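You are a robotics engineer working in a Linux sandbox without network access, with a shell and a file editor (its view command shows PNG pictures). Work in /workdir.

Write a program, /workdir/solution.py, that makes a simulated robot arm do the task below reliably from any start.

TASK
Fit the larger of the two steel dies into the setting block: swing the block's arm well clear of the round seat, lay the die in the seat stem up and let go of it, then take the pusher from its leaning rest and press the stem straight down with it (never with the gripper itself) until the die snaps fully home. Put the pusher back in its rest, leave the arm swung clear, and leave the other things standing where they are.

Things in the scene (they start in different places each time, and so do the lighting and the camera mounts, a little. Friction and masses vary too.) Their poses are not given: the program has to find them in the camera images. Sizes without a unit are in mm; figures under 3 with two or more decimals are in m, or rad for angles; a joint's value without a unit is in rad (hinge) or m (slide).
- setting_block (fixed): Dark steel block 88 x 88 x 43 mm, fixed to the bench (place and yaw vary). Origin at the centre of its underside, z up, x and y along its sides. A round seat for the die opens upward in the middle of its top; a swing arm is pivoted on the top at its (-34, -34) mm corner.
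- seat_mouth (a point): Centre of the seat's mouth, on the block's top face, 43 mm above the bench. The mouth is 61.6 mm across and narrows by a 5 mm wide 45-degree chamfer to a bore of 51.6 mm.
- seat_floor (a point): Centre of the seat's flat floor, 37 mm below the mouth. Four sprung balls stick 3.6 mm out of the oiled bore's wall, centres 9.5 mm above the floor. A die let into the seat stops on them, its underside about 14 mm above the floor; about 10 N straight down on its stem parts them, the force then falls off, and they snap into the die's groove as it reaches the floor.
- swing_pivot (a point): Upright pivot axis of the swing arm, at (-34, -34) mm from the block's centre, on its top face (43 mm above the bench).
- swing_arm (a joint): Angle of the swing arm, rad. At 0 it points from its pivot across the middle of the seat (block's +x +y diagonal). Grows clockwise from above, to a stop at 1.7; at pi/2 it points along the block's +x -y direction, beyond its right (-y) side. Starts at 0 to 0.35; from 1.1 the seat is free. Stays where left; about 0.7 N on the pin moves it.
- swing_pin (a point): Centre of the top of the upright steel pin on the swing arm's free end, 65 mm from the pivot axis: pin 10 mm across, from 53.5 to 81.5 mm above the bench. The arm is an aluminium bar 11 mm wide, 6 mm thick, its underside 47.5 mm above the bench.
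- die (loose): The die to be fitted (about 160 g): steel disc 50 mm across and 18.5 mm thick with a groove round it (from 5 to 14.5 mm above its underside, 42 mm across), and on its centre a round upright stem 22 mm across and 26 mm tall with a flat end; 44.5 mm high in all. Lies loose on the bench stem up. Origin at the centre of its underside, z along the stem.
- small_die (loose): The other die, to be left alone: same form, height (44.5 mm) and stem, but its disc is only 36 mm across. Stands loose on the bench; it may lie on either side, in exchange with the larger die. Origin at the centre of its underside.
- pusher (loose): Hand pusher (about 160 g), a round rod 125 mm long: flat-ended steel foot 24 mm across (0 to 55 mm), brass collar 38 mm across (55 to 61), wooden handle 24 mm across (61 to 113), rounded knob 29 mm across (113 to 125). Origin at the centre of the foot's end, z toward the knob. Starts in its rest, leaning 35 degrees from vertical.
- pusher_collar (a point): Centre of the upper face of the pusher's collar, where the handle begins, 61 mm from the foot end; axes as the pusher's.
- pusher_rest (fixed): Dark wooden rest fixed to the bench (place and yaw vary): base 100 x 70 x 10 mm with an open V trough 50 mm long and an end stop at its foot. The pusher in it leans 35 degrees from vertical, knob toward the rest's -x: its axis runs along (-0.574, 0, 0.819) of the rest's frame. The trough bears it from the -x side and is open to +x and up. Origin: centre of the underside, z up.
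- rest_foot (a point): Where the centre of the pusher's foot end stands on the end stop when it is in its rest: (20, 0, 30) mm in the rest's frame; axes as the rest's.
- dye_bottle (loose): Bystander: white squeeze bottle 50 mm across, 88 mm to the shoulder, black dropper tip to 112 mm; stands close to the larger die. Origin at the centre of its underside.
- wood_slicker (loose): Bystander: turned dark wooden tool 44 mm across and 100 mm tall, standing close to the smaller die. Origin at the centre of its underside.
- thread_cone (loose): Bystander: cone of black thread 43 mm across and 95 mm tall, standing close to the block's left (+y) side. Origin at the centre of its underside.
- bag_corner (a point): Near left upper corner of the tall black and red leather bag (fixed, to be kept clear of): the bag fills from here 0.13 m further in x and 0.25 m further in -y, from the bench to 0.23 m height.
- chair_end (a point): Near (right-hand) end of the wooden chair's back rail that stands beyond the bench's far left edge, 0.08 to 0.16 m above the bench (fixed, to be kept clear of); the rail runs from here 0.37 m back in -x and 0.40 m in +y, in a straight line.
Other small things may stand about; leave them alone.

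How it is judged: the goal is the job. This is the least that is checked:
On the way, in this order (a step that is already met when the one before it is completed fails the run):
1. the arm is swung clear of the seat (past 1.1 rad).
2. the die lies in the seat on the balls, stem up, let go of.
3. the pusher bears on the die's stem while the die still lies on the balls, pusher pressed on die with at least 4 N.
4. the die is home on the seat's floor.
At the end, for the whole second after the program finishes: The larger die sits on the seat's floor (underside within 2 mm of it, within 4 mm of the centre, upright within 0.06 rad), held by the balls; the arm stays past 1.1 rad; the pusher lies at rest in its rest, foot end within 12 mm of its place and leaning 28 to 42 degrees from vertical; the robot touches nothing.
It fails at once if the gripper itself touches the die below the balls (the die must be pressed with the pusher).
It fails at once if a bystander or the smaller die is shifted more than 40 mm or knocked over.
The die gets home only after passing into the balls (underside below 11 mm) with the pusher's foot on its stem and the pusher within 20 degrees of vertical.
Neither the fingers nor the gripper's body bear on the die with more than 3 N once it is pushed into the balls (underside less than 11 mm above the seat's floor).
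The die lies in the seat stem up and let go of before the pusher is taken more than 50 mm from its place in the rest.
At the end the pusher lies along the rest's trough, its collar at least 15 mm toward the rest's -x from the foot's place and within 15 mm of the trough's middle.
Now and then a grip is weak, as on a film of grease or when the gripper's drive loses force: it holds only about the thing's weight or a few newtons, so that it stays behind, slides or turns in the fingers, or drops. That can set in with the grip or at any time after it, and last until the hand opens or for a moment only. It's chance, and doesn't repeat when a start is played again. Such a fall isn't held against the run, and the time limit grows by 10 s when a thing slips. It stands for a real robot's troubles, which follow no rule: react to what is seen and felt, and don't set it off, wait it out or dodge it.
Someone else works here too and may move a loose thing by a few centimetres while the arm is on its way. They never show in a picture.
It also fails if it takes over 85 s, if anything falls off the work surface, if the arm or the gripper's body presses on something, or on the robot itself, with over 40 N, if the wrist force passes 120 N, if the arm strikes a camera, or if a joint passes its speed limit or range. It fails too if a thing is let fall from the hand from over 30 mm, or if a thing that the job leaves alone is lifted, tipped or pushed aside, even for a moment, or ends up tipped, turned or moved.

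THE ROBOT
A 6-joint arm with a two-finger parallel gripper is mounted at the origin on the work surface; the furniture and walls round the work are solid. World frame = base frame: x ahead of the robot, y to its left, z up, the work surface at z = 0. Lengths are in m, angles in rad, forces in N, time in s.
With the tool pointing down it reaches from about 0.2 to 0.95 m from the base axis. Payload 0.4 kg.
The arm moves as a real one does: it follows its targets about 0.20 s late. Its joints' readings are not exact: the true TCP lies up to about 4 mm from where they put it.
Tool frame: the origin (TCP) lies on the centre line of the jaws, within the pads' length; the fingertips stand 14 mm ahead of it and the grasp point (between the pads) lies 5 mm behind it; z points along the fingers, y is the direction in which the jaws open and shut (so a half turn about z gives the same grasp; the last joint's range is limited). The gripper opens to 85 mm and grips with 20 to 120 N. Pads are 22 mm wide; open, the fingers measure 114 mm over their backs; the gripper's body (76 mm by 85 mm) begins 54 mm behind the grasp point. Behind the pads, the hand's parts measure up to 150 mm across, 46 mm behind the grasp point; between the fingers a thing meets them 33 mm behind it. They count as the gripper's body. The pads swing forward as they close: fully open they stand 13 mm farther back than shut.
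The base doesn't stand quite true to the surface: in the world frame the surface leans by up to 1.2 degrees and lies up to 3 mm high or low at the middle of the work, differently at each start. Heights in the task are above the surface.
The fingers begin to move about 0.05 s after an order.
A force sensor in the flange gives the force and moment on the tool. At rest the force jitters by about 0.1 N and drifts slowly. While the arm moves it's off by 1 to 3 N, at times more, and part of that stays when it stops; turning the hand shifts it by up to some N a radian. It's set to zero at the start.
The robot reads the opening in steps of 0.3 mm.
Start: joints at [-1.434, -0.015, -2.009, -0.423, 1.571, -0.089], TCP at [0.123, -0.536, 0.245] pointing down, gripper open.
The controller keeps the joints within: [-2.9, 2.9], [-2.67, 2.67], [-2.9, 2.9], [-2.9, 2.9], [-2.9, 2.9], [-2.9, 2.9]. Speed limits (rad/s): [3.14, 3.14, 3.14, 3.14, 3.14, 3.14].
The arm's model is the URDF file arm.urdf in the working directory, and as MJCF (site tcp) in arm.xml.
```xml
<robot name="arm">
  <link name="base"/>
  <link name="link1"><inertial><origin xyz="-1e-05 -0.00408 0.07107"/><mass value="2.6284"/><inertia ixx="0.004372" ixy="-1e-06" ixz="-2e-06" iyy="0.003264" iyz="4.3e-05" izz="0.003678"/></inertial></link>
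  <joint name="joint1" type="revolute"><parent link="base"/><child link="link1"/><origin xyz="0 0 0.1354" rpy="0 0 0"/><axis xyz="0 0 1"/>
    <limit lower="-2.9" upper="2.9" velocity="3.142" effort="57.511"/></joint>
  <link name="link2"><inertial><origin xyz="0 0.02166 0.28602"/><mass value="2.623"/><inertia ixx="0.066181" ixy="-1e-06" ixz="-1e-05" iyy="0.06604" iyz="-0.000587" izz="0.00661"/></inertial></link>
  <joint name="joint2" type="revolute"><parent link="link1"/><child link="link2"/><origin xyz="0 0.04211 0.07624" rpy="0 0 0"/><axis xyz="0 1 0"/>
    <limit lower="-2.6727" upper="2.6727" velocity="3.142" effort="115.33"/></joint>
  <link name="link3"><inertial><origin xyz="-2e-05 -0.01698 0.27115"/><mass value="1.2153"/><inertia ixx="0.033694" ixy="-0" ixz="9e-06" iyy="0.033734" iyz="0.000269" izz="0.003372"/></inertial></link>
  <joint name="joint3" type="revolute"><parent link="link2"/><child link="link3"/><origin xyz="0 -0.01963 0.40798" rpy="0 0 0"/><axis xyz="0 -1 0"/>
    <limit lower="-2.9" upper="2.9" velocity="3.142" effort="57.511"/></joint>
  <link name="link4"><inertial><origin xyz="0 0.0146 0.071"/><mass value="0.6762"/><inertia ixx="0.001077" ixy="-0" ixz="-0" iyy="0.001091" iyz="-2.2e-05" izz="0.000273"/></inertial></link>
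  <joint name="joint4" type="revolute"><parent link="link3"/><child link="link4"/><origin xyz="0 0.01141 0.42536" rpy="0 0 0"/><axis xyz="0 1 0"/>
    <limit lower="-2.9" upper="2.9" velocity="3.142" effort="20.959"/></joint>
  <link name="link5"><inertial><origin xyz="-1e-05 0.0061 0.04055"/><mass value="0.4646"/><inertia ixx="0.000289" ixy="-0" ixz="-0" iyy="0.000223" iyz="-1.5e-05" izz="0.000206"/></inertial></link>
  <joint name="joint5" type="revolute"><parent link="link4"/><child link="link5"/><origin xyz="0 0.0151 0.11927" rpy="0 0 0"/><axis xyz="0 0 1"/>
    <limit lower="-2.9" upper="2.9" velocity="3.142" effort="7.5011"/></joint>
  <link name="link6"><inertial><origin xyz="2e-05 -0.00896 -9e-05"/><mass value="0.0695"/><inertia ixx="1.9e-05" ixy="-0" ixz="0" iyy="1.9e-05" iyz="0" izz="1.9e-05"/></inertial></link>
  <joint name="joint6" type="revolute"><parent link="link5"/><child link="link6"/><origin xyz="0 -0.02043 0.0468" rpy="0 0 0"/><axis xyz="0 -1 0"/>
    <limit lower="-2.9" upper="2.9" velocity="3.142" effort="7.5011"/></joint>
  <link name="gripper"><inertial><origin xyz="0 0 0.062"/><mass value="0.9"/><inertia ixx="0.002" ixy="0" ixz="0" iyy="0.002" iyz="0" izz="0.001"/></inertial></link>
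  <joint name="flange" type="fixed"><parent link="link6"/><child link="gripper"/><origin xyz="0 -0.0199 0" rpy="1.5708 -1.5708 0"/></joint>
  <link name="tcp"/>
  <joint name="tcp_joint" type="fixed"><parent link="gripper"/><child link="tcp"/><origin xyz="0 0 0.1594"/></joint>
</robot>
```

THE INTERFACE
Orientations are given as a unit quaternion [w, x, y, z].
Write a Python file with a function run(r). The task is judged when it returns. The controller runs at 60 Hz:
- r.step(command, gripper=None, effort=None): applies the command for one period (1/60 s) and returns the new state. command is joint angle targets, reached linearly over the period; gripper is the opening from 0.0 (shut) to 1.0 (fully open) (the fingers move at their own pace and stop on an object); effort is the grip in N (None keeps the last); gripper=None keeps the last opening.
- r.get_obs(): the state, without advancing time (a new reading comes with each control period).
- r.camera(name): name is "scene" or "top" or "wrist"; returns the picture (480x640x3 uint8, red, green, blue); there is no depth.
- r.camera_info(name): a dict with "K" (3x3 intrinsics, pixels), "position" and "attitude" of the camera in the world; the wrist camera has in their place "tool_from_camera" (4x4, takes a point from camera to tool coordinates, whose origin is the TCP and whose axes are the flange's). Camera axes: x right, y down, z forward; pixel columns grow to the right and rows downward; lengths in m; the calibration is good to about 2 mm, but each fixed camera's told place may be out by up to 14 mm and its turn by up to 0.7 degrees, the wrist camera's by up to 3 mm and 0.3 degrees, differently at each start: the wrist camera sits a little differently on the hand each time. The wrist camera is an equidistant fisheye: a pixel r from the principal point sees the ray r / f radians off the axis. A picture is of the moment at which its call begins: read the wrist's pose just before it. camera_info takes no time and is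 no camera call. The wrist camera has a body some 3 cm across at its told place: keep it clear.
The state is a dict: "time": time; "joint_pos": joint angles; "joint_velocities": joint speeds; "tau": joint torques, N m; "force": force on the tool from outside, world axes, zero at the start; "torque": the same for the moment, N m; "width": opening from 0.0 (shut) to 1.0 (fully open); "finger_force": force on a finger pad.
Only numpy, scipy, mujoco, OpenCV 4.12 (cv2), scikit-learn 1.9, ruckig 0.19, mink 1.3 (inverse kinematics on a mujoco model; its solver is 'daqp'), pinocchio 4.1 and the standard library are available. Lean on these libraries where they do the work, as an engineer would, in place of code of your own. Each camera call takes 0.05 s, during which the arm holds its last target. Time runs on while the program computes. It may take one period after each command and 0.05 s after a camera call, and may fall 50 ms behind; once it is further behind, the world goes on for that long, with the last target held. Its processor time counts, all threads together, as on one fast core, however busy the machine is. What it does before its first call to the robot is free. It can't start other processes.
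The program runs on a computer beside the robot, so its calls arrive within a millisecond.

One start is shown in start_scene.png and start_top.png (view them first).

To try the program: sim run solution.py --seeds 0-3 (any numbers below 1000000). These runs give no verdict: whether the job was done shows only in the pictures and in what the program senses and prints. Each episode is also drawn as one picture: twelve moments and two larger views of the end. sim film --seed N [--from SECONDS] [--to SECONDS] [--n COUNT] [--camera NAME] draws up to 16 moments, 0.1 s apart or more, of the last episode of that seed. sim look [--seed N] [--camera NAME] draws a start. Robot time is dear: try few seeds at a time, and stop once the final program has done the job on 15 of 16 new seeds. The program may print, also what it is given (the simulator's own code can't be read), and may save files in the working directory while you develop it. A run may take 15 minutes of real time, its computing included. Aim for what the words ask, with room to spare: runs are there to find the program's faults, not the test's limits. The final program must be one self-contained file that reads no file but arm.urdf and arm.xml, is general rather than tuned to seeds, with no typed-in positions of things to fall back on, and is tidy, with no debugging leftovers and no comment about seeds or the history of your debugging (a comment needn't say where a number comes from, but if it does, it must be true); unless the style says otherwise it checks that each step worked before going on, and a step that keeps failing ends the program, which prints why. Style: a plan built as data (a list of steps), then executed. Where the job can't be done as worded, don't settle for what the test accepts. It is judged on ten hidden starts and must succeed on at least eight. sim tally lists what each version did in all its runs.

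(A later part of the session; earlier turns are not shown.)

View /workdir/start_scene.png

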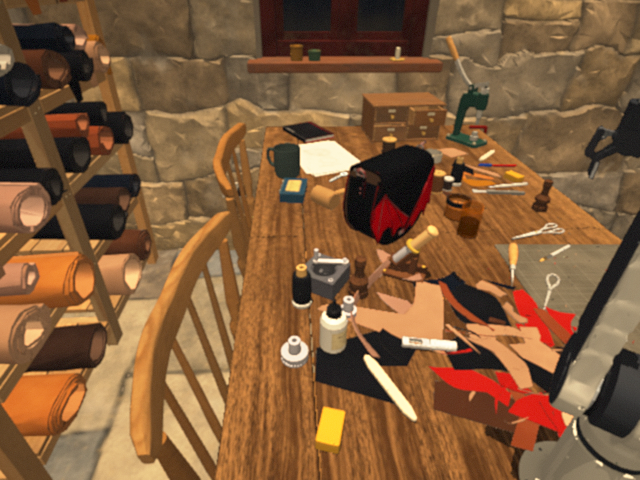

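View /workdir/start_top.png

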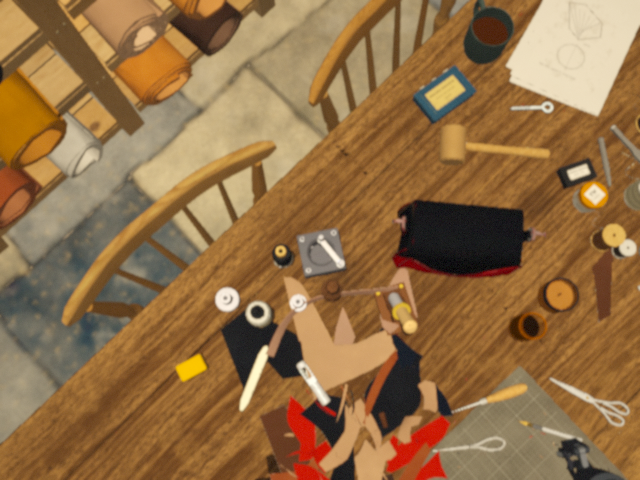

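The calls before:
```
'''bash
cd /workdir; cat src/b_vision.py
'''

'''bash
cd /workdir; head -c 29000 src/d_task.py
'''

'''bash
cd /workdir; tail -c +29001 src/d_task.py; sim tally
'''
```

```text
# ------------------------------------------------------------------ vision

def ramp(values, low, high):
    return np.clip((values - low) / (high - low), 0, 1).astype(np.float32)


class Camera:
    """Intrinsics and mount: in the world for a fixed camera, on the tool for the wrist's."""

    def __init__(self, info):
        self.K = info["K"]
        self.on_hand = "tool_from_camera" in info
        if self.on_hand:
            self.told = np.array(info["tool_from_camera"])
        else:
            attitude = Rotation.from_quat(info["attitude"], scalar_first=True)
            self.told = pose_of(info["position"], attitude.as_matrix())
        self.correction = np.zeros(6)
        self.white = np.ones(3, np.float32)

    def mount(self, correction=None):
        correction = self.correction if correction is None else correction
        return moved(self.told, correction[:3], correction[3:])

    def pixels(self, local):
        if self.on_hand:
            radial = np.hypot(local[..., 0], local[..., 1]) + 1e-12
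            scale = np.arctan2(radial, local[..., 2]) / radial
        else:
            scale = 1 / np.maximum(local[..., 2], 1e-3)
        return local[..., :2] * (scale * self.K[0, 0])[..., None] + self.K[:2, 2]


class View:
    """One picture, where it was taken from, and the colour maps made of it."""

    def __init__(self, image, camera, tool=np.eye(4), opening=FULL_OPENING):
        self.image, self.camera, self.tool, self.opening = image, camera, tool, opening
        self.rgb = image.astype(np.float32) / camera.white

    def project(self, points, correction=None):
        pose = self.tool @ self.camera.mount(correction)
        return self.camera.pixels((points - pose[:3, 3]) @ pose[:3, :3])

    @staticmethod
    def sample(picture, pixels):
        grid = pixels.reshape(-1, pixels.shape[-2], 2).astype(np.float32)
        values = cv2.remap(picture, grid, None, cv2.INTER_LINEAR)
        return values.reshape(pixels.shape[:-1] + picture.shape[2:])

    @cached_property
    def open_view(self):
        """1 where the picture shows the scene, 0 where it shows the hand."""
        mask = np.ones(self.image.shape[:2], np.float32)
        if self.camera.on_hand:
            for part in finger_parts(self.opening):
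                corners = self.project(apply(self.tool, part))
                cv2.fillConvexPoly(mask, cv2.convexHull(corners.astype(np.int32)), 0)
        return mask

    @cached_property
    def light(self):
        return cv2.transform(self.rgb, np.full((1, 3), 1 / 3))

    @cached_property
    def log_light(self):
        return np.log(self.light + 20)

    @cached_property
    def warmth(self):
        red, blue = self.rgb[..., 0], self.rgb[..., 2]
        return (red - blue) / (red + blue + 10)

    @cached_property
    def greenness(self):
        return (self.rgb[..., 1] + 3) / (self.rgb[..., 0] + 3)

    @cached_property
    def grey(self):
        return ramp(abs(self.warmth), 0.26, 0.06) * ramp(self.light, 30, 50)

    @cached_property
    def steel(self):
        return ramp(abs(self.warmth), 0.2, 0.05) * ramp(self.light, 50, 100)

    @cached_property
    def bright_steel(self):
        return self.steel * (0.6 + 0.4 * ramp(self.light, 130, 190))

    @cached_property
    def black(self):
        return ramp(self.light, 85, 55) * ramp(self.warmth, 0.32, 0.2)

    @cached_property
    def yellow(self):
        return ramp(self.warmth, 0.12, 0.25) * ramp(self.greenness, 0.68, 0.8) * ramp(self.light, 50, 80)

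    @cached_property
    def brass(self):
        return self.yellow * ramp(self.warmth, 0.3, 0.42)

    @cached_property
    def dark_wood(self):
        """Redder and darker than the bench, which is the commonest warm colour in any picture."""
        red, green, blue = cv2.split(cv2.blur(self.rgb, (3, 3)))
        hue = (red - green) / np.maximum(green - blue, 1)
        bench = self.warmth[::4, ::4] > 0.3
        hue, light = (values / np.median(values[::4, ::4][bench]) for values in (hue, self.light))
        return ramp(hue, 1.1, 1.27) * ramp(hue, 2.4, 1.9) * ramp(light, 1.1, 0.9) * ramp(self.warmth, 0.15, 0.25)

    @cached_property
    def log_colour(self):
        return np.log(self.rgb + 30)


# A template is a list of rings: (colour map, height, inner radius, outer radius, weight), in mm.
def die_template(radius):
    return [("bright_steel", 18.5, radius - 8, radius - 1, 0.7), ("bright_steel", 44.5, 6, 11, 0.3),
            ("bright_steel", 18.5, radius + 3, radius + 9, -0.7), ("black", 18.5, 0, 12, -0.3)]


TEMPLATES = {
    "block": [("grey", 43, 0, 44, 1.0), ("grey", 43, 64, 80, -1.0), ("black", 43, 0, 44, -0.5)],
    "die": die_template(25),
    "small_die": die_template(18),
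    "bottle": [("steel", 80, 17, 24, 0.5), ("black", 100, 0, 10, 0.5), ("steel", 60, 32, 40, -0.3)],
    "cone": [("yellow", 95, 5, 10, 0.6), ("black", 60, 14, 19, 0.4), ("black", 40, 30, 40, -0.3),
             ("yellow", 95, 16, 22, -0.4)],
    "slicker": [("dark_wood", 12, 0, 19, 0.3), ("dark_wood", 50, 0, 12, 0.3), ("dark_wood", 92, 0, 12, 0.4),
                ("dark_wood", 50, 30, 40, -0.3)],
    "collar": [("brass", 78, 0, 17, 1.0), ("brass", 78, 24, 34, -1.0)],
}


def sweep(name, views, centre, reach, cell=2 * MM, avoid=()):
    """Where within reach of centre the named template fits best: (point on the bench, score)."""
    steps = np.arange(-reach - 0.08, reach + 0.08, cell)
    plane = np.stack(np.meshgrid(centre[0] + steps, centre[1] + steps, [centre[2]], indexing="ij"), -1)[:, :, 0]
    score = np.zeros(plane.shape[:2], np.float32)
    pixels = {z: [view.project(plane + UP * z * MM) for view in views] for z in {r[1] for r in TEMPLATES[name]}}
    for colour, z, inner, outer, weight in TEMPLATES[name]:
        span = np.arange(-int(outer * MM / cell), int(outer * MM / cell) + 1) * cell / MM
        radius = np.hypot(*np.meshgrid(span, span))
        ring = ((radius >= inner) & (radius <= outer)).astype(np.float32)
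        seen = [view.sample(view.open_view, at) for view, at in zip(views, pixels[z])]
        total = sum(view.sample(getattr(view, colour), at) * s for view, at, s in zip(views, pixels[z], seen))
        score += weight * cv2.filter2D(total / np.maximum(sum(seen), 1), -1, ring / ring.sum())
    score[np.linalg.norm(plane - centre, axis=-1) > reach] = -1
    for point, radius in avoid:
        score[np.linalg.norm(plane[..., :2] - point[:2], axis=-1) < radius] = -1
    best = np.unravel_index(score.argmax(), score.shape)
    return plane[best], float(score[best])


def sweep_several(count, name, views, centre, reach, cell=2 * MM, avoid=()):
    """The best few separate places for a template."""
    points = []
    for _ in range(count):
        points.append(sweep(name, views, centre, reach, cell, [*avoid, *((point, 0.02) for point in points)])[0])
    return points


def mean_over(views, colour, points):
    """The mean of a colour map over each row of world points, in all views that show them."""
    total = count = 0
    for view in views:
        at = view.project(points)
        seen = view.sample(view.open_view, at)
        total = total + (view.sample(getattr(view, colour), at) * seen).sum(-1)
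        count = count + seen.sum(-1)
    return total / np.maximum(count, 1)


@dataclass
class Shape:
    """Convex parts whose joint outline shows, and painted circles, in a thing's own frame."""
    parts: list         # (corner points, colour map that is higher inside or None for any edge)
    marks: list = ()    # (circle points, +1 if it is lighter inside, -1 if darker, 0 for any edge)


SCREWS = np.array([[34, 34], [-34, 34], [34, -34]]) * MM
BLOCK = Shape([(box([-BLOCK_HALF, BLOCK_HALF], [-BLOCK_HALF, BLOCK_HALF], [0, BLOCK_TOP]), "grey")],
              [(circle(radius * MM, BLOCK_TOP + 3 * MM, screw, 16), sign)
               for screw in SCREWS for radius, sign in ((5.5, 1), (2.0, -1))])
DIE = Shape([(lathe((25, 1.5), (25, 18.5)), "steel"), (lathe((11, 18.5), (11, 44.5)), "steel")],
            [(circle(4.8 * MM, DIE_TOP, count=24), -1)])
STEM_SPOT = Shape([], DIE.marks)
DIE_ON_STEEL = Shape([(corners, None) for corners, _ in DIE.parts], DIE.marks)
SEATED_DIE = Shape([], DIE.marks + [(circle(DIE_RADIUS, DISC_TOP, count=48), 1)])
PUSHER = Shape([(lathe((12, 0), (12, 55)), "steel"), (lathe((19, 55), (19, 61)), None),
                (lathe((12, 61), (12, 113)), None),
                (lathe((12, 114.5), (14.5, 117.5), (14.5, 120), (12, 123), (6, 125)), None)])
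HANDLE_ROOT = circle(12 * MM, 61 * MM, count=48)
HELD_PUSHER = Shape([(corners, None) for corners, _ in PUSHER.parts], [(HANDLE_ROOT[HANDLE_ROOT[:, 0] > 0], 0)])


def outline(shape, pose, view, spacing=3.0):
    """Yields (points in the thing's frame, tangents there, colour map, sign) for the edges in view."""
    def pixels(points):
        return view.project(apply(pose, points))

    def anticlockwise_hull(points):
        return points[cv2.convexHull(pixels(points).astype(np.float32), returnPoints=False)[:, 0]]

    hulls = [anticlockwise_hull(corners) for corners, _ in shape.parts]
    polygons = [pixels(hull).astype(np.float32) for hull in hulls]
    for hull, polygon, (_, colour) in zip(hulls, polygons, shape.parts):
        loop = np.vstack([hull, hull[:1]])
        run = np.r_[0, np.cumsum(np.linalg.norm(np.diff(pixels(loop), axis=0), axis=1))]
        at = np.linspace(0, run[-1], int(np.clip(run[-1] / spacing, 8, 90)), endpoint=False) + 0.5
        points = np.stack([np.interp(at, run, loop[:, k]) for k in range(3)], 1)
        tangents = np.diff(loop, axis=0)[np.clip(np.searchsorted(run, at) - 1, 0, len(hull) - 1)]
        free = np.array([all(cv2.pointPolygonTest(other, (float(u), float(v)), True) < -1
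                             for other in polygons if other is not polygon) for u, v in pixels(points)])
        if free.any():
            yield points[free], tangents[free], colour, 1
    for points, sign in shape.marks:
        points = anticlockwise_hull(points)
        yield points, np.roll(points, -1, 0) - np.roll(points, 1, 0), "log_light" if sign else None, sign


def match_edges(shape, pose, view, reach):
    """Search across each model edge: (points, normals, pixels found, strengths from 0 to 1)."""
    offsets = np.arange(-reach - 1.5, reach + 1.6, 0.5)
    found = []
    for points, tangents, colour, sign in outline(shape, pose, view):
        at = view.project(apply(pose, points))
        along = unit(view.project(apply(pose, points + unit(tangents) * MM)) - at)
        normals = np.c_[along[:, 1], -along[:, 0]]
        line = at[:, None] + normals[:, None] * offsets[:, None]
        profile = view.sample(getattr(view, colour or "log_colour"), line)
        drop = profile[:, :-4] - profile[:, 4:]
        drop = sign * drop if colour else np.linalg.norm(drop, axis=-1)
        middle = offsets[2:-2]
        peak = (drop * np.exp(-0.5 * (middle / reach) ** 2))[:, 1:-1].argmax(1) + 1
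        rows = np.arange(len(at))
        before, top, after = (drop[rows, peak + k] for k in (-1, 0, 1))
        shift = middle[peak] + 0.5 * np.clip(0.5 * (after - before) / np.maximum(2 * top - before - after, 1e-3), -1, 1)
        seen = view.sample(view.open_view, line).min(1) > 0.9
        found.append([a[seen] for a in (points, normals, at + normals * shift[:, None], ramp(top, 0.06, 0.25))])
    return [np.concatenate(column) for column in zip(*found)]


MOUNT_SPREAD = np.r_[[2 * MM] * 3, [0.003] * 3]


def fit(shape, guess, views, spread, reaches=(8, 5, 3, 2, 2), calibrate=False):
    """Refine a pose on the pictures' edges: (pose, share of the model's edges that were found).

    spread is the guess's uncertainty, three shifts and three turns along the world's axes.
    With calibrate, the wrist camera's mount is refined along with the pose.
    """
    camera = views[0].camera
    scale = np.r_[spread, MOUNT_SPREAD] if calibrate else np.asarray(spread, float)
    state = np.r_[np.zeros(6), camera.correction / MOUNT_SPREAD] if calibrate else np.zeros(6)

    def pose_at(x):
        return moved(guess, x[:3] * scale[:3], x[3:6] * scale[3:6])

    def misses(x):
        correction = x[6:] * MOUNT_SPREAD if calibrate else None
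        pose = pose_at(x)
        return np.concatenate([((view.project(apply(pose, points), correction) - pixels) * normals).sum(1)
                               for view, (points, normals, pixels, _) in zip(views, matches)])

    for reach in reaches:
        matches = [match_edges(shape, pose_at(state), view, reach) for view in views]
        strength = np.concatenate([match[3] for match in matches])
        if len(strength) < 12:
            return guess, 0.0
        slope = approx_fprime(state, misses, 1e-3)
        miss, change = misses(state), np.zeros_like(state)
        for _ in range(4):
            weight = 0.5 * strength / (1 + ((miss + slope @ change) / (0.3 * reach)) ** 2)
            change = np.linalg.solve(slope.T @ (slope * weight[:, None]) + np.eye(len(state)),
                                     -slope.T @ (weight * miss) - state)
        state = state + change
        if calibrate:
            camera.correction = state[6:] * MOUNT_SPREAD
    return pose_at(state), float(np.mean(strength * (abs(misses(state)) < 1.2)))


def closeness(shape, pose, view):
    """How closely, from 0 toward 1, the shape at this pose lies on the picture's edges."""
    points, _, pixels, strength = match_edges(shape, pose, view, 5)
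    miss = np.linalg.norm(view.project(apply(pose, points)) - pixels, axis=1)
    return float((strength / (1 + (miss / 2) ** 2)).sum() / (len(miss) + 20))


def best_fit(shape, guesses, view, spread, keep=4):
    """Fit the guesses that lie closest to the picture's edges; returns the best (pose, share)."""
    chosen = sorted(guesses, key=lambda guess: closeness(shape, guess, view), reverse=True)[:keep]
    return max((fit(shape, guess, [view], spread, (8, 5, 3, 2)) for guess in chosen), key=lambda result: result[1])


def spread_of(level, height, tilt, yaw=1e-4):
    return np.array([level * MM, level * MM, height * MM, tilt, tilt, yaw])


def pin_at(angle, reach=PIN_REACH):
    """The point of the swing arm at this reach from its pivot, in the block's ground plane."""
    return PIVOT + reach * heading(np.pi / 4 - angle)


def find_block(view):
    """The block's rough pose within the robot's reach: a grey square with a bright arm from one corner."""
    views = [view]
    point, score = sweep("block", views, np.zeros(3), 0.9, 5 * MM)
    if score < 0.35:
        raise StepFailed("the block is not to be seen")
    corners = np.vstack([circle(r * MM, BLOCK_TOP, count=4) for r in (50, 54, 58)])
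    yaws = np.radians(np.arange(0, 360, 3))
    poses = [pose_of(point, turn(UP * yaw)) for yaw in yaws]
    square = mean_over(views, "grey", np.array([apply(p, corners @ turn(UP * np.pi / 4).T) for p in poses]))
    root = np.array([pin_at(0.17, r * MM) + UP * 53.5 * MM for r in range(0, 36, 3)])
    arm = mean_over(views, "light", np.array([apply(p, root) for p in poses]))
    quarter = cv2.blur(np.tile(square, 2)[None], (5, 1))[0, 30:60].argmax()
    return poses[max(range(quarter, 120, 30), key=lambda k: arm[k])]


def find_swing_angle(views, block):
    """The swing arm's angle: where a bright neutral bar with two edges runs out from the pivot."""
    angles = np.arange(-0.1, 1.8, 0.01)
    reaches = np.arange(16, 66, 2) * MM

    def strip(offset):
        rows = [PIVOT + UP * 53.5 * MM + reaches[:, None] * heading(np.pi / 4 - a)
                + offset * MM * heading(3 * np.pi / 4 - a) for a in angles]
        points = apply(block, rows)
        return 0.5 * mean_over(views, "grey", points) + mean_over(views, "log_light", points)

    inside, outside = [strip(-3.5), strip(3.5)], [strip(-8), strip(8)]
    contrast = np.minimum(inside[0] - outside[0], inside[1] - outside[1])
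    return float(angles[contrast.argmax()]), float(contrast.max())


def find_bag(view):
    """The middle of the bag's top: the largest black patch of its size."""
    steps = np.arange(-0.95, 0.95, 5 * MM)
    plane = np.stack(np.meshgrid(steps, steps, [0.9 * BAG_SIZE[2]], indexing="ij"), -1)[:, :, 0]
    dark = view.sample(ramp(view.rgb[..., 0], 85, 65) * ramp(view.warmth, 0.35, 0.25), view.project(plane))
    cover = cv2.blur(dark, tuple(int(size / (5 * MM)) for size in BAG_SIZE[1::-1]))
    return plane[cover > cover.max() - 0.02].mean(0) * [1, 1, 0]


def rested_pusher(foot, yaw):
    """The pusher's pose in a rest whose x axis points toward yaw."""
    return pose_of(foot, turn(UP * yaw) @ turn([0, -REST_LEAN, 0]))


def pusher_likeness(views, poses):
    """How well each pose puts a steel foot, a brass collar and a yellow handle on the pictures."""
    def along(heights, sideways):
        return np.einsum("nij,kj->nki", poses[:, :3, :3], box([0], sideways, heights) * MM) + poses[:, None, :3, 3]

    return (mean_over(views, "steel", along([4, 14, 24, 34], [-7, 7]))
            - mean_over(views, "steel", along([10, 30], [-18, 18]))
            + mean_over(views, "yellow", along([58], [-16, 0, 16]))
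            + mean_over(views, "yellow", along([75, 90, 105, 119], [-8, 8]))
            - mean_over(views, "yellow", along([90, 105, 119], [-20, 20]))) / 3


def find_rested_pusher(views, centre, reach):
    """The leaning pusher's rough pose, searched from its brass collar, and its likeness."""
    best = (None, -1.0)
    for collar in sweep_several(4, "collar", views, centre, reach, 3 * MM):
        leaning = np.array([rested_pusher(collar + UP * REST_FOOT_HEIGHT + heading(yaw) * 58 * MM * np.sin(REST_LEAN), yaw)
                            for yaw in np.radians(np.arange(0, 360, 6))])
        shifts = box([-8, -4, 0, 4, 8], [-8, -4, 0, 4, 8], [0]) * MM
        poses = np.concatenate([pose_of(shift) @ leaning for shift in shifts])
        likeness = pusher_likeness(views, poses)
        if likeness.max() > best[1]:
            best = poses[likeness.argmax()], float(likeness.max())
    return best
```

```text
# -------------------------------------------------------------------- work

# Columns that stand for a thing when keeping clear of it: (radius, height) in mm.
COLUMNS = {
    "bottle": [(25, 92), (18, 112)],
    "cone": [(22, 50), (18, 95)],
    "slicker": [(22, 100)],
    "small_die": [(18, 19), (11, 45)],
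}
OVER_BYSTANDERS = 0.155     # TCP height at which the fingertips pass over the bystanders
OVER_PUSHER = 0.225         # the same for the rested pusher, and for the bystanders with the pusher held
DIE_GRIP = 39 * MM          # the TCP above the held die's underside
DIE_CARRY = 59 * MM         # the carried die's underside, just over the block and its arm
PUSHER_GRIP = 87 * MM       # the TCP above the held pusher's foot: the knob lies between pads and palm
CAMERA_RIGHT = -np.pi / 2   # the hand's usual yaw


class Work:
    """The robot, what is known about the scene, and the steps of the job."""

    def __init__(self, robot):
        self.robot = robot
        self.block = self.die = self.pusher = self.bag = None
        self.rest = None            # the pusher's pose as first found in its rest
        self.bystanders = {}
        self.block_views = []
        self.swing = 0.0
        self.grip = None            # the held thing's pose in the tool frame
        self.die_laid = self.die_home = False
        self.setbacks = 0           # how often the present step has failed

    # ---- keeping clear

    def columns(self, with_pin=True):
        """What stands on the bench, as rows of x, y, radius, height."""
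        rows = [(*point[:2], radius * MM, height * MM)
                for name, point in self.bystanders.items() for radius, height in COLUMNS[name]]
        if with_pin:
            rows.append((*apply(self.block, pin_at(self.swing))[:2], 6 * MM, PIN_TOP))
        return np.array(rows)

    def room(self, tools, opening, with_pin=True):
        """The least distance, at each tool pose, from the hand to the bystanders, the bag and the block.

        The block is measured closely, so a little room beside it counts as more.
        """
        hand, columns = hand_cloud(opening, self.robot.cameras["wrist"].told[:3, 3]), self.columns(with_pin)
        distances = []
        for tool in tools:
            points = apply(tool, hand)
            sideways = np.hypot(points[:, :1] - columns[:, 0], points[:, 1:2] - columns[:, 1]) - columns[:, 2]
            to_columns = np.maximum(sideways, points[:, 2:] - self.block[2, 3] - columns[:, 3]).min()
            to_bag = (abs(points - self.bag) - BAG_SIZE * [0.5, 0.5, 1]).max(1).min()
            to_block = (abs(apply(np.linalg.inv(self.block), points)) - [BLOCK_HALF, BLOCK_HALF, BLOCK_TOP]).max(1).min()
            distances.append(min(to_columns, to_bag, 2 * to_block + 15 * MM))
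        return np.array(distances)

    def die_grasp(self, die, opening, preferred, lifts=(0, 4 * MM, 8 * MM)):
        """The tool pose on the die's stem that leaves the hand most room, low and near the preferred yaw.

        The camera stays on the robot's right, away from the chair beyond the bench's left edge.
        """
        lean = swing_onto(UP, die[:3, 2])
        options = [(yaw, lift) for yaw in np.radians(np.arange(-165, 16, 7.5)) for lift in lifts]
        tools = [moved(hand_down(apply(die, UP * (DIE_GRIP + lift)), yaw), 0, lean) for yaw, lift in options]
        room = self.room(tools, opening)
        yaws, lifts = np.transpose(options)
        best = np.argmax(np.minimum(room, 12 * MM) + 0.3 * np.minimum(room, 25 * MM)
                         - 2 * MM * abs(yaws - preferred) - 0.6 * lifts)
        log("room", room[best], np.degrees(yaws[best]), lifts[best])
        if room[best] < -2 * MM:
            raise StepFailed("there is no room for the hand at the die")
        return tools[best]

    def route(self, start, goal, radius):
        """A level route for a thing of this radius that keeps away from the bystanders.

        Returns its corners and whether it has room to pass between them low down.
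        It goes no farther out than its goal, so it stays well inside the bench's edge.
        """
        start, goal, columns = start[:2], goal[:2], self.columns()
        low, high = np.minimum(start, goal) - 0.1, np.maximum(start, goal) + [0.02, 0.0]
        grid = box(*np.linspace(low, high, 18).T, [0])[:, :2]
        nodes = np.vstack([start, goal, grid[np.linalg.norm(grid, axis=1) < np.linalg.norm(goal)]])
        legs = nodes[None] - nodes[:, None]
        length = np.linalg.norm(legs, axis=-1)
        cost, tight = length + 0.05, np.zeros(length.shape, bool)
        for x, y, column_radius, height in columns:
            offset = np.array([x, y]) - nodes
            along = np.clip((legs * offset[:, None]).sum(-1) / (length ** 2 + 1e-12), 0, 1)
            gap = np.linalg.norm(offset[:, None] - along[..., None] * legs, axis=-1) - column_radius - radius
            at_ends = min(gap[0, 0], gap[1, 1]) - 0.5 * MM
            if height > DIE_CARRY - 10 * MM:
                cost += 6 * np.maximum(min(25 * MM, at_ends) - gap, 0)
                tight |= gap < np.clip(at_ends, 6 * MM, 13 * MM)
            else:
                cost += 3 * np.maximum(-gap, 0)
        _, before = dijkstra(cost + 0.1 * tight, indices=0, return_predecessors=True)
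        path = [1]
        while path[0] != 0:
            path.insert(0, before[path[0]])
        return nodes[path[1:]], not tight[path[:-1], path[1:]].any()

    def raised(self, height):
        """The present target, raised to at least this height."""
        return moved(self.robot.target, UP * max(0.0, height - self.robot.target[2, 3]))

    def beside_seat(self):
        """A high, upright tool pose on the robot's side of the block, clear of the bag."""
        return hand_down(self.block[:3, 3] + [-0.06, 0, OVER_PUSHER], CAMERA_RIGHT)

    def look_at(self, point, yaw, height=OVER_BYSTANDERS, stand_off=0.04):
        """A wrist picture of a point on the bench, from above; after a failure, from another side."""
        yaw += (0.0, -0.45, 0.45)[self.setbacks % 3]
        place = point * [1, 1, 0] - heading(yaw) * stand_off + UP * height
        self.robot.move(self.raised(OVER_BYSTANDERS), hand_down(place, yaw))
        self.robot.settle(1.5 * MM)
        return self.robot.look()

    # ---- measuring

    def measure_block(self, view, guess):
        """Add a view of the block; the last few together also calibrate the wrist camera."""
        self.block_views = self.block_views[-2:] + [view]
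        level = pose_of(guess[:3, 3], turn(UP * bearing(guess[:3, 0])))
        block, share = fit(BLOCK, level, self.block_views, spread_of(8, 3, 0.01, 0.08), (6, 3, 2, 2), calibrate=True)
        swing, contrast = find_swing_angle([view], block)
        log("block", block[:3, 3], block[:3, 2], share, swing, contrast, view.camera.correction)
        if share < 0.5 or contrast < 0.15:
            raise StepFailed("the block and its arm cannot be measured")
        self.block, self.swing = block, swing

    def block_in(self, view):
        """The block as this view has it, free of the arm's errors between poses."""
        block, share = fit(BLOCK, self.block, [view], spread_of(3, 1.5, 0.002, 0.01), (5, 3, 2, 2))
        return block if share > 0.4 else self.block

    def follow_bystanders(self, view):
        """Note any bystander that this view clearly shows in a new place."""
        for name, point in self.bystanders.items():
            others = [(other, 0.03) for other in self.bystanders.values() if other is not point]
            found, score = sweep(name, [view], point, 0.06, 2.5 * MM, others + [(self.die[:3, 3], 0.035)])
            if score > 0.75 and np.linalg.norm(found - point) > 18 * MM:
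                log("  BYSTANDER", name, found - point, score)
                self.bystanders[name] = found

    def measure_die(self, view, reach, height_spread):
        """Find the die stem up: on the bench within reach of where it was, on the block, or askew in its mouth."""
        block, level = self.block, self.block[:3, :3]
        ground = self.die[:3, 3].copy()
        if abs(ground[2] - block[2, 3]) > 10 * MM:
            ground[2] = block[2, 3]
        others = [(self.bystanders[name], 0.035) for name in ("small_die", "bottle")] + [(block[:3, 3], 0.06)]
        guesses = [pose_of(place, level) for place in sweep_several(2, "die", [view], ground, reach, 2.5 * MM, others)]
        fits = [best_fit(DIE, guesses, view, spread_of(6, height_spread, 0.01))]
        if fits[0][1] < 0.7:
            fits.append(best_fit(DIE_ON_STEEL, [self.die, fits[0][0]], view, spread_of(5, 3, 0.02)))
        if max(share for _, share in fits) < 0.7 and np.linalg.norm((self.die - block)[:2, 3]) < reach:
            across = np.arange(-42, 43, 6) * MM
            on_top = [block @ pose_of(place) for place in box(across, across, [BLOCK_TOP])]
            askew = [block @ pose_of(UP * height * MM, turn(lean)) @ pose_of(-UP * DISC_TOP / 2)
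                     for height in (40, 47) for tilt in (0.2, 0.35, 0.5, 0.65) for lean in circle(tilt, 0, count=20)]
            fits.append(best_fit(DIE_ON_STEEL, on_top, view, spread_of(5, 3, 0.02)))
            fits.append(best_fit(DIE_ON_STEEL, askew, view, spread_of(3, 3, 0.08)))
        spotted = [result for result in fits if closeness(STEM_SPOT, result[0], view) > 0.15]
        die, share = max(spotted, key=lambda result: result[1], default=(None, 0.0))
        if share < 0.55:
            raise StepFailed("the die is not to be seen standing stem up")
        log("die", die[:3, 3], "moved", die[:3, 3] - self.die[:3, 3], share)
        self.die = die if angle_between(die[:3, 2], UP) > 0.08 else pose_of(die[:3, 3], level)

    def seated_height(self, view):
        """How high the die's underside lies above the block's underside, or None if it is not in the seat."""
        block = self.block_in(view)
        guesses = [block @ pose_of(UP * height) for height in (ON_BALLS, SEAT_FLOOR)]
        die, share = best_fit(SEATED_DIE, guesses, view, spread_of(0.5, 8, 0.01))
        place = apply(np.linalg.inv(block), die[:3, 3])
        log("seated", place, share)
        in_seat = share > 0.65 and np.linalg.norm(place[:2]) < 2 * MM and place[2] < ON_BALLS + 5 * MM
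        return place[2] if in_seat else None

    def note_die_in_seat(self, view):
        """Whether the die lies in the seat on the balls."""
        height = self.seated_height(view)
        if height is not None and height < SEAT_FLOOR + 4 * MM:
            raise Hopeless("the die has fallen through the balls, so it cannot be pressed home with the pusher")
        self.die_laid = height is not None
        return self.die_laid

    def measure_grip(self, view, shape, slides, tilts):
        """Find how the held thing sits: it may have turned between the fingers or slid along them."""
        in_hand = View(view.image, view.camera, opening=view.opening)
        grip, share = fit(shape, self.grip, [in_hand], spread_of(1.5, 0.3, 0.004), (5, 3, 2))
        log("held", grip[:3, 3], grip[:3, 2], share, self.robot.opening, self.robot.state["finger_force"])
        if share < 0.7:
            guesses = [pose_of(UP * slide * MM, turn([0, tilt, 0])) @ self.grip for slide in slides for tilt in tilts]
            found = best_fit(shape, guesses, in_hand, np.array([3 * MM, 2 * MM, 0.7 * MM, 0.01, 0.04, 1e-4]))
            log("  TURNED?", found[0][:3, 3], found[0][:3, 2], found[1])
            if found[1] > max(share + 0.2, 0.65):
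                grip = found[0]
        self.grip = grip

    def measure_held_pusher(self):
        self.measure_grip(self.robot.look(), HELD_PUSHER, [0], np.arange(-0.35, 0.36, 0.025))

    def measure_pusher(self, view):
        """Find the pusher leaning in or near its rest; the trough hides much of its foot."""
        guesses = [moved(self.pusher, shift * MM) for shift in box([-5, 0, 5], [-5, 0, 5], [0])]
        pusher, share = best_fit(PUSHER, guesses, view, spread_of(5, 2.5, 0.008, 0.02), keep=2)
        if share < 0.55:
            turns = box(*[np.arange(-0.3, 0.31, 0.1)] * 2, [0])
            guesses = [moved(self.pusher, UP * lift * MM, rotation) for rotation in turns for lift in (0, 10)]
            found = best_fit(PUSHER, guesses, view, spread_of(6, 5, 0.05))
            if found[1] > share + 0.1:
                pusher, share = found
        log("pusher", pusher[:3, 3] - self.pusher[:3, 3], np.degrees(angle_between(pusher[:3, 2], UP)), share)
        if share < 0.45:
            raise StepFailed("the pusher is not to be seen at its rest")
        self.pusher = pusher

    # ---- holding

    def holds(self, width):
        return self.robot.held_width == width

    def close_on(self, thing, width, effort):
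        self.robot.set_jaws(0.0, effort)
        self.robot.wait_for_jaws()
        if abs(self.robot.opening - width) > 4 * MM:
            raise StepFailed(f"the fingers closed to {self.robot.opening / MM:.0f} mm, not {width / MM:.0f} mm")
        self.robot.held_width = width
        place = apply(np.linalg.inv(self.robot.tool()), thing[:3, 3])
        self.grip = hand_down(place * [1, 0, 1], 0.0)       # the jaws centre it and line it up

    def let_go(self, opening):
        self.robot.set_jaws(opening)
        self.robot.wait_for_jaws()
        self.grip = None

    def tool_for(self, position, axis, like, most=np.pi):
        """The tool pose that puts the held thing at position and along axis, turning at most so far from like."""
        swing = swing_onto(like[:3, :3] @ self.grip[:3, 2], axis)
        rotation = turn(unit(swing) * min(most, np.linalg.norm(swing))) @ like[:3, :3]
        return pose_of(position - rotation @ self.grip[:3, 3], rotation)

    @staticmethod
    def pusher_grasp(pusher):
        """The tool pose in line with the pusher and over its knob.

        The jaws close in the plane of the lean, so the weight bears on a pad and cannot turn it.
        """
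        axis = pusher[:3, 2]
        upright = hand_down(apply(pusher, UP * PUSHER_GRIP), bearing(-axis) + CAMERA_RIGHT)
        return moved(upright, 0, swing_onto(UP, axis))

    # ---- steps

    def survey(self):
        """Find everything roughly with the top camera, while the arm is still out of its way."""
        top = self.robot.look("top")
        self.block = find_block(top)
        centre = self.block[:3, 3]
        face = np.median(top.sample(top.rgb, top.project(apply(self.block, circle(38 * MM, BLOCK_TOP)))), axis=0)
        top.camera.white = top.camera.white * face / face.mean()
        top = View(top.image, top.camera)
        seen = {}
        for name, near, reach in (("bottle", "block", 0.32), ("die", "bottle", 0.13), ("small_die", "block", 0.35),
                                  ("cone", "block", 0.14), ("slicker", "small_die", 0.12)):
            taken = [(centre, 0.055)] + [(point, 0.035) for point in seen.values()]
            seen[name], score = sweep(name, [top], seen.get(near, centre), reach, 3 * MM, taken)
            if score < 0.25:
                raise StepFailed(f"the {name} is not to be seen")
        self.pusher, likeness = find_rested_pusher([top], centre, 0.35)
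        if likeness < 0.45:
            raise StepFailed("the pusher is not to be seen in its rest")
        self.die, self.bystanders, self.bag = pose_of(seen.pop("die")), seen, find_bag(top)

    def register(self):
        """Measure the block with the wrist camera, and shift the top camera's findings to match."""
        centre = self.block[:3, 3]
        view = self.look_at(centre, -0.1, BAG_SIZE[2] + 0.03, 0.1)
        guess = pose_of(sweep("block", [view], centre, 0.045)[0], self.block[:3, :3])
        guess, _ = fit(BLOCK, guess, [view], spread_of(8, 2, 0.005, 0.1))
        quarters = [guess @ pose_of(rotation=turn(UP * k * np.pi / 2)) for k in range(4)]
        self.block_views = []
        self.measure_block(view, max(quarters, key=lambda block: find_swing_angle([view], block)[1]))
        shift = self.block[:3, 3] - centre
        self.die, self.pusher, self.bag = moved(self.die, shift), moved(self.pusher, shift), self.bag + shift
        self.bystanders = {name: point + shift for name, point in self.bystanders.items()}
        guess, _ = find_rested_pusher([view], self.pusher[:3, 3] - UP * REST_FOOT_HEIGHT, 0.06)
        pusher, share = fit(PUSHER, guess, [view], spread_of(8, 2, 0.015, 0.15))
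        log("rest", pusher[:3, 3], self.pusher[:3, 3], share, "bag", self.bag)
        if share > 0.5 and np.linalg.norm((pusher - self.pusher)[:3, 3]) < 0.025:
            self.pusher = pusher

    def swing_path(self, end, lean):
        """Tool poses that push the pin round with the back of a shut finger, square to the pin's path.

        Toward the end the hand leans back and turns less than the arm, to stay away from the bag.
        """
        path = []
        for angle in np.linspace(self.swing - 0.16, end, 9):
            progress = np.clip(angle / end, 0, 1)
            outward = bearing(self.block[:3, 0]) + np.pi / 4 - angle
            tip = apply(self.block, pin_at(angle) + UP * 64 * MM) + heading(outward + np.pi / 2) * 17 * MM
            tool = moved(hand_down(tip, outward + 0.25 * progress), 0, -heading(outward) * lean * progress)
            path.append(behind(tool, 14 * MM))
        return path

    def swing_arm_clear(self):
        robot = self.robot
        robot.set_jaws(55 * MM)
        view = self.look_at(self.block[:3, 3], CAMERA_RIGHT)
        self.measure_block(view, self.block)
        self.follow_bystanders(view)
        if self.swing > 1.3:
            return
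        paths = [self.swing_path(end, lean) for end in (1.5, 1.42) for lean in (0.0, 0.15, 0.3, 0.4)]
        room = np.array([self.room(path[::2], 0.0, with_pin=False).min() for path in paths])
        path = paths[np.argmax(room > min(room.max() - 2 * MM, 18 * MM))]
        log("swing room", room)
        if room.max() < -5 * MM:
            raise StepFailed("there is no room to swing the arm")
        robot.set_jaws(0.0, 20.0)
        robot.move(moved(path[0], UP * 0.065), moved(path[0], UP * 0.025))
        robot.settle(2 * MM)
        if robot.feel(path[0][:3, 3], 0.06, 8.0):
            raise StepFailed("the fingers met something on the way down to the pin")
        robot.move(*path[1:], speed=0.25, overlap=0.5)
        robot.settle(2 * MM)
        back = moved(path[-1], unit(path[-2][:3, 3] - path[-1][:3, 3]) * 6 * MM)
        robot.move(back, moved(back, UP * 0.06))
        robot.set_jaws(55 * MM)
        self.measure_block(self.look_at(self.block[:3, 3], -0.6), self.block)
        if self.swing < 1.25:
            raise StepFailed(f"the arm stands at only {self.swing:.2f} rad")

    def pick_die(self):
        robot, opening = self.robot, 44 * MM
        if self.die_laid or self.holds(STEM_WIDTH):
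            return
        robot.set_jaws(opening)
        near_seat = np.linalg.norm((self.die - self.block)[:2, 3]) < 0.06
        view = self.look_at(self.die[:3, 3], CAMERA_RIGHT, stand_off=0.015 if near_seat else 0.04)
        if near_seat and self.note_die_in_seat(view):
            return
        self.measure_die(view, 0.13, 3.0)
        self.follow_bystanders(view)
        for _ in range(3):
            expected = apply(self.die, UP * DIE_TOP)
            grasp = self.die_grasp(self.die, opening, bearing(robot.target[:3, 0]))
            hover, height = behind(grasp, 0.032), OVER_BYSTANDERS - 0.015
            robot.move(self.raised(height), moved(hover, UP * max(0.0, height - hover[2, 3])), hover, overlap=0.2)
            robot.settle()
            self.measure_die(robot.look(), 0.06, 0.6)
            if np.linalg.norm(apply(self.die, UP * DIE_TOP) - expected) < 7 * MM:
                break
        else:
            raise StepFailed("the die does not stay put")
        grasp = moved(grasp, apply(self.die, UP * DIE_TOP) - expected)
        robot.move(behind(grasp, 0.028))
        if robot.feel(grasp[:3, 3], 0.05, 6.0):
            raise StepFailed("the fingers met something on the way down to the die")
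        self.close_on(self.die, STEM_WIDTH, 60.0)

    def carry_die(self):
        """Bring the die over the seat, low and round the bystanders if there is a way."""
        robot, start = self.robot, self.robot.target
        start_yaw = bearing(start[:3, 0])
        yaw = bearing(self.die_grasp(self.block @ pose_of(UP * ON_BALLS), 38 * MM, start_yaw, [0])[:3, 0])
        route, low = self.route(start[:3, 3], self.block[:3, 3], 27 * MM)
        height = self.block[2, 3] + self.grip[2, 3] + DIE_CARRY
        travel = height if low else height + 0.07
        log("route", len(route), low)
        corners = zip(route, np.linspace(start_yaw, yaw, len(route) + 1)[1:])
        robot.move(self.raised(travel), *(hand_down([*corner, travel], angle) for corner, angle in corners),
                   hand_down([*route[-1], height], yaw), speed=0.25, overlap=0.2)
        robot.settle(2 * MM)

    def lower_die(self):
        """Measure the die and the seat in one picture, then feel the die down onto the balls."""
        robot, axis, like = self.robot, self.block[:3, 2], self.robot.target
        view = robot.look()
        self.measure_grip(view, DIE_ON_STEEL, range(0, 17, 2), (-0.2, -0.1, 0, 0.1, 0.2))
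        block = self.block_in(view)
        over, in_bore = (self.tool_for(apply(block, UP * height), axis, like)
                         for height in (BLOCK_TOP + 2 * MM, ON_BALLS + 10 * MM))
        robot.move(moved(over, axis * 12 * MM), over, speed=0.2)
        robot.settle(0.7 * MM)
        caught = robot.feel(in_bore[:3, 3], 0.025, 9.0, tip=self.grip[:3, 3], give=2 * MM)
        if caught and (robot.target - in_bore)[2, 3] > 2 * MM:
            raise StepFailed("the die caught on the seat's mouth")
        stopped = robot.feel(robot.target[:3, 3] - axis * 12 * MM, 0.016, 3.0, tip=self.grip[:3, 3], give=2 * MM)
        log("laid", stopped, apply(np.linalg.inv(block), (robot.tool() @ self.grip)[:3, 3]))

    def lay_die(self):
        robot = self.robot
        if self.die_laid:
            return
        try:
            self.carry_die()
            self.lower_die()
        finally:
            self.die = robot.tool() @ self.grip
        self.let_go(38 * MM)
        robot.move(self.raised(0.135))
        robot.settle(1.5 * MM)
        if not self.note_die_in_seat(robot.look()):
            raise StepFailed("the die does not lie in the seat")

    def take_pusher(self):
        robot = self.robot
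        if self.holds(HANDLE_WIDTH):
            return
        robot.set_jaws(48 * MM)
        hover = behind(self.pusher_grasp(self.pusher), 0.06)
        if np.linalg.norm((robot.target - hover)[:3, 3]) > 0.08:
            robot.move(self.raised(OVER_BYSTANDERS), moved(self.beside_seat(), -UP * 0.02), moved(hover, UP * 0.05), hover)
        else:
            robot.move(hover)
        robot.settle()
        self.measure_pusher(robot.look())
        if self.rest is None:
            self.rest = self.pusher
        grasp = self.pusher_grasp(self.pusher)
        log("pusher room", self.room([grasp], 48 * MM))
        robot.move(behind(grasp, 0.055))
        if robot.feel(grasp[:3, 3], 0.06, 6.0):
            raise StepFailed("the fingers met something on the way to the handle")
        self.close_on(self.pusher, HANDLE_WIDTH, 80.0)
        robot.move(moved(robot.target, UP * 0.045), speed=0.15)

    def press_die(self):
        robot, axis = self.robot, self.block[:3, 2]
        if self.die_home:
            return
        robot.move(hand_down(self.raised(OVER_PUSHER)[:3, 3], CAMERA_RIGHT), self.beside_seat(),
                   speed=0.3, overlap=0.25)
        robot.settle(1.5 * MM)
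        self.measure_held_pusher()
        ready = self.tool_for(apply(self.block, UP * (ON_BALLS + DIE_TOP + 7 * MM)), axis, robot.target)
        robot.move(moved(ready, UP * 0.06), ready, speed=0.25)
        robot.settle()
        stopped = robot.feel(ready[:3, 3] - axis * 0.046, 0.016, 22.0, tip=self.grip[:3, 3])
        foot = apply(np.linalg.inv(self.block), (robot.tool() @ self.grip)[:3, 3])
        log("pressed", stopped, foot)
        robot.move(moved(ready, axis * 0.01), moved(ready, axis * 0.02 - ready[:3, 0] * 0.018))
        robot.settle()
        height = self.seated_height(robot.look())
        if height is None:
            height = foot[2] - DIE_TOP
        if not stopped or abs(height - SEAT_FLOOR) > 5 * MM:
            raise StepFailed("the die has not gone home")
        self.die_home = True

    def return_pusher(self):
        robot = self.robot
        grasp = self.pusher_grasp(self.rest)
        above = moved(grasp, UP * 0.045)
        if np.linalg.norm((robot.target - above)[:3, 3]) > 0.08:
            upright = hand_down(above[:3, 3] * [1, 1, 0] + UP * OVER_PUSHER, CAMERA_RIGHT)
            robot.move(self.raised(OVER_PUSHER), self.beside_seat(), upright, above,
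                       speed=0.3, overlap=0.25)
        else:
            robot.move(above, speed=0.15)
        robot.settle()
        self.measure_held_pusher()
        down = self.tool_for(self.rest[:3, 3], self.rest[:3, 2], grasp, most=0.4)
        robot.move(moved(down, UP * 0.012), speed=0.15)
        robot.settle()
        # Down into the trough, then along it to the end stop: the pusher may have slid up in the fingers.
        stopped = robot.feel(down[:3, 3] + UP * MM, 0.02, 4.0)
        log("trough", stopped, robot.tool()[:3, 3] - down[:3, 3])
        stopped = robot.feel(robot.target[:3, 3] - self.rest[:3, 2] * 0.014, 0.015, 3.5)
        log("rested", stopped, robot.tool()[:3, 3] - down[:3, 3])
        self.let_go(48 * MM)
        robot.move(behind(robot.target, 0.065), speed=0.25)
        robot.settle()
        self.pusher = self.rest
        self.measure_pusher(robot.look())
        if (np.linalg.norm((self.pusher - self.rest)[:3, 3]) > 8 * MM
                or angle_between(self.pusher[:3, 2], self.rest[:3, 2]) > 0.09):
            raise StepFailed("the pusher does not lie along the trough")

    def recover(self):
        """After a failed step: unless the hand still holds its thing, free the fingers and draw back."""
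        robot = self.robot
        if robot.held_width:
            return
        if robot.jaws == 0 and robot.opening > 3 * MM:
            self.let_go(robot.opening + 12 * MM)
        self.grip = None
        if robot.target[2, 3] < OVER_BYSTANDERS - 0.03:
            robot.move(behind(robot.target, 0.06), speed=0.25)


# -------------------------------------------------------------------- plan

@dataclass
class Step:
    name: str
    action: Callable[[Work], None]
    back_to: str = None     # the step to go on from after a failure, if not this one
    tries: int = 3


PLAN = [
    Step("find the things", Work.survey),
    Step("measure the block", Work.register),
    Step("swing the arm clear", Work.swing_arm_clear),
    Step("pick up the die", Work.pick_die, tries=4),
    Step("lay the die in the seat", Work.lay_die, back_to="pick up the die", tries=5),
    Step("take the pusher", Work.take_pusher, tries=4),
    Step("press the die home", Work.press_die, back_to="take the pusher"),
    Step("put the pusher back", Work.return_pusher, back_to="take the pusher"),
]


def execute(plan, work):
    """Carry out the steps in order, going back after a failure; raises Hopeless if one keeps failing."""
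    names = [step.name for step in plan]
    failures = dict.fromkeys(names, 0)
    index, failed = 0, False
    while index < len(plan):
        step = plan[index]
        try:
            log("==", step.name)
            if failed:
                work.recover()
            work.setbacks = failures[step.name]
            step.action(work)
            index, failed = index + 1, False
        except StepFailed as reason:
            print(f"{work.robot.state['time']:.1f} s: could not {step.name}: {reason}")
            failures[step.name] += 1
            if failures[step.name] >= step.tries:
                raise Hopeless(f"'{step.name}' failed {step.tries} times, last because {reason}") from reason
            index, failed = names.index(step.back_to or step.name), True


def run(r):
    work = Work(Robot(r))
    try:
        execute(PLAN, work)
    except Hopeless as reason:
        print(f"Stopped: {reason}.")
    else:
        print(f"Done after {work.robot.state['time']:.1f} s: the die is home and the pusher is back in its rest.")
```

```text
versions 1-9: 28 runs
version 10, inj18.py: 1 runs, on seeds 18; peak wrist force 2 N, highest fall 0 mm, largest shift of a thing to be left alone 0 mm
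version 11, inj19.py: 1 runs, on seeds 19; peak wrist force 22 N, highest fall 3 mm, largest shift of a thing to be left alone 0 mm
version 12, inj20.py: 1 runs, on seeds 20; peak wrist force 3 N, highest fall 10 mm, largest shift of a thing to be left alone 0 mm
version 13, inj21.py: 1 runs, on seeds 21; peak wrist force 13 N, highest fall 6 mm, largest shift of a thing to be left alone 0 mm
version 14, inj.py: 1 runs, on seeds 18; peak wrist force 3 N, highest fall 5 mm, largest shift of a thing to be left alone 0 mm
version 15, inj.py: 1 runs, on seeds 19; peak wrist force 3 N, highest fall 8 mm, largest shift of a thing to be left alone 0 mm
version 16, inj.py: 1 runs, on seeds 21; peak wrist force 22 N, highest fall 15 mm, largest shift of a thing to be left alone 0 mm
version 17, inj.py: 1 runs, on seeds 18; peak wrist force 3 N, highest fall 5 mm, largest shift of a thing to be left alone 0 mm
version 18, inj.py: 1 runs, on seeds 22; peak wrist force 22 N, highest fall 49 mm, largest shift of a thing to be left alone 0 mm
version 19, inj.py: 1 runs, on seeds 18; peak wrist force 25 N, highest fall 5 mm, largest shift of a thing to be left alone 0 mm
version 20, inj.py: 1 runs, on seeds 18; peak wrist force 3 N, highest fall 8 mm, largest shift of a thing to be left alone 0 mm
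version 21, dev.py: 10 runs, on seeds 23-32; peak wrist force 24 N, highest fall 2 mm, largest shift of a thing to be left alone 0 mm
The program as it stands hasn't run.
```

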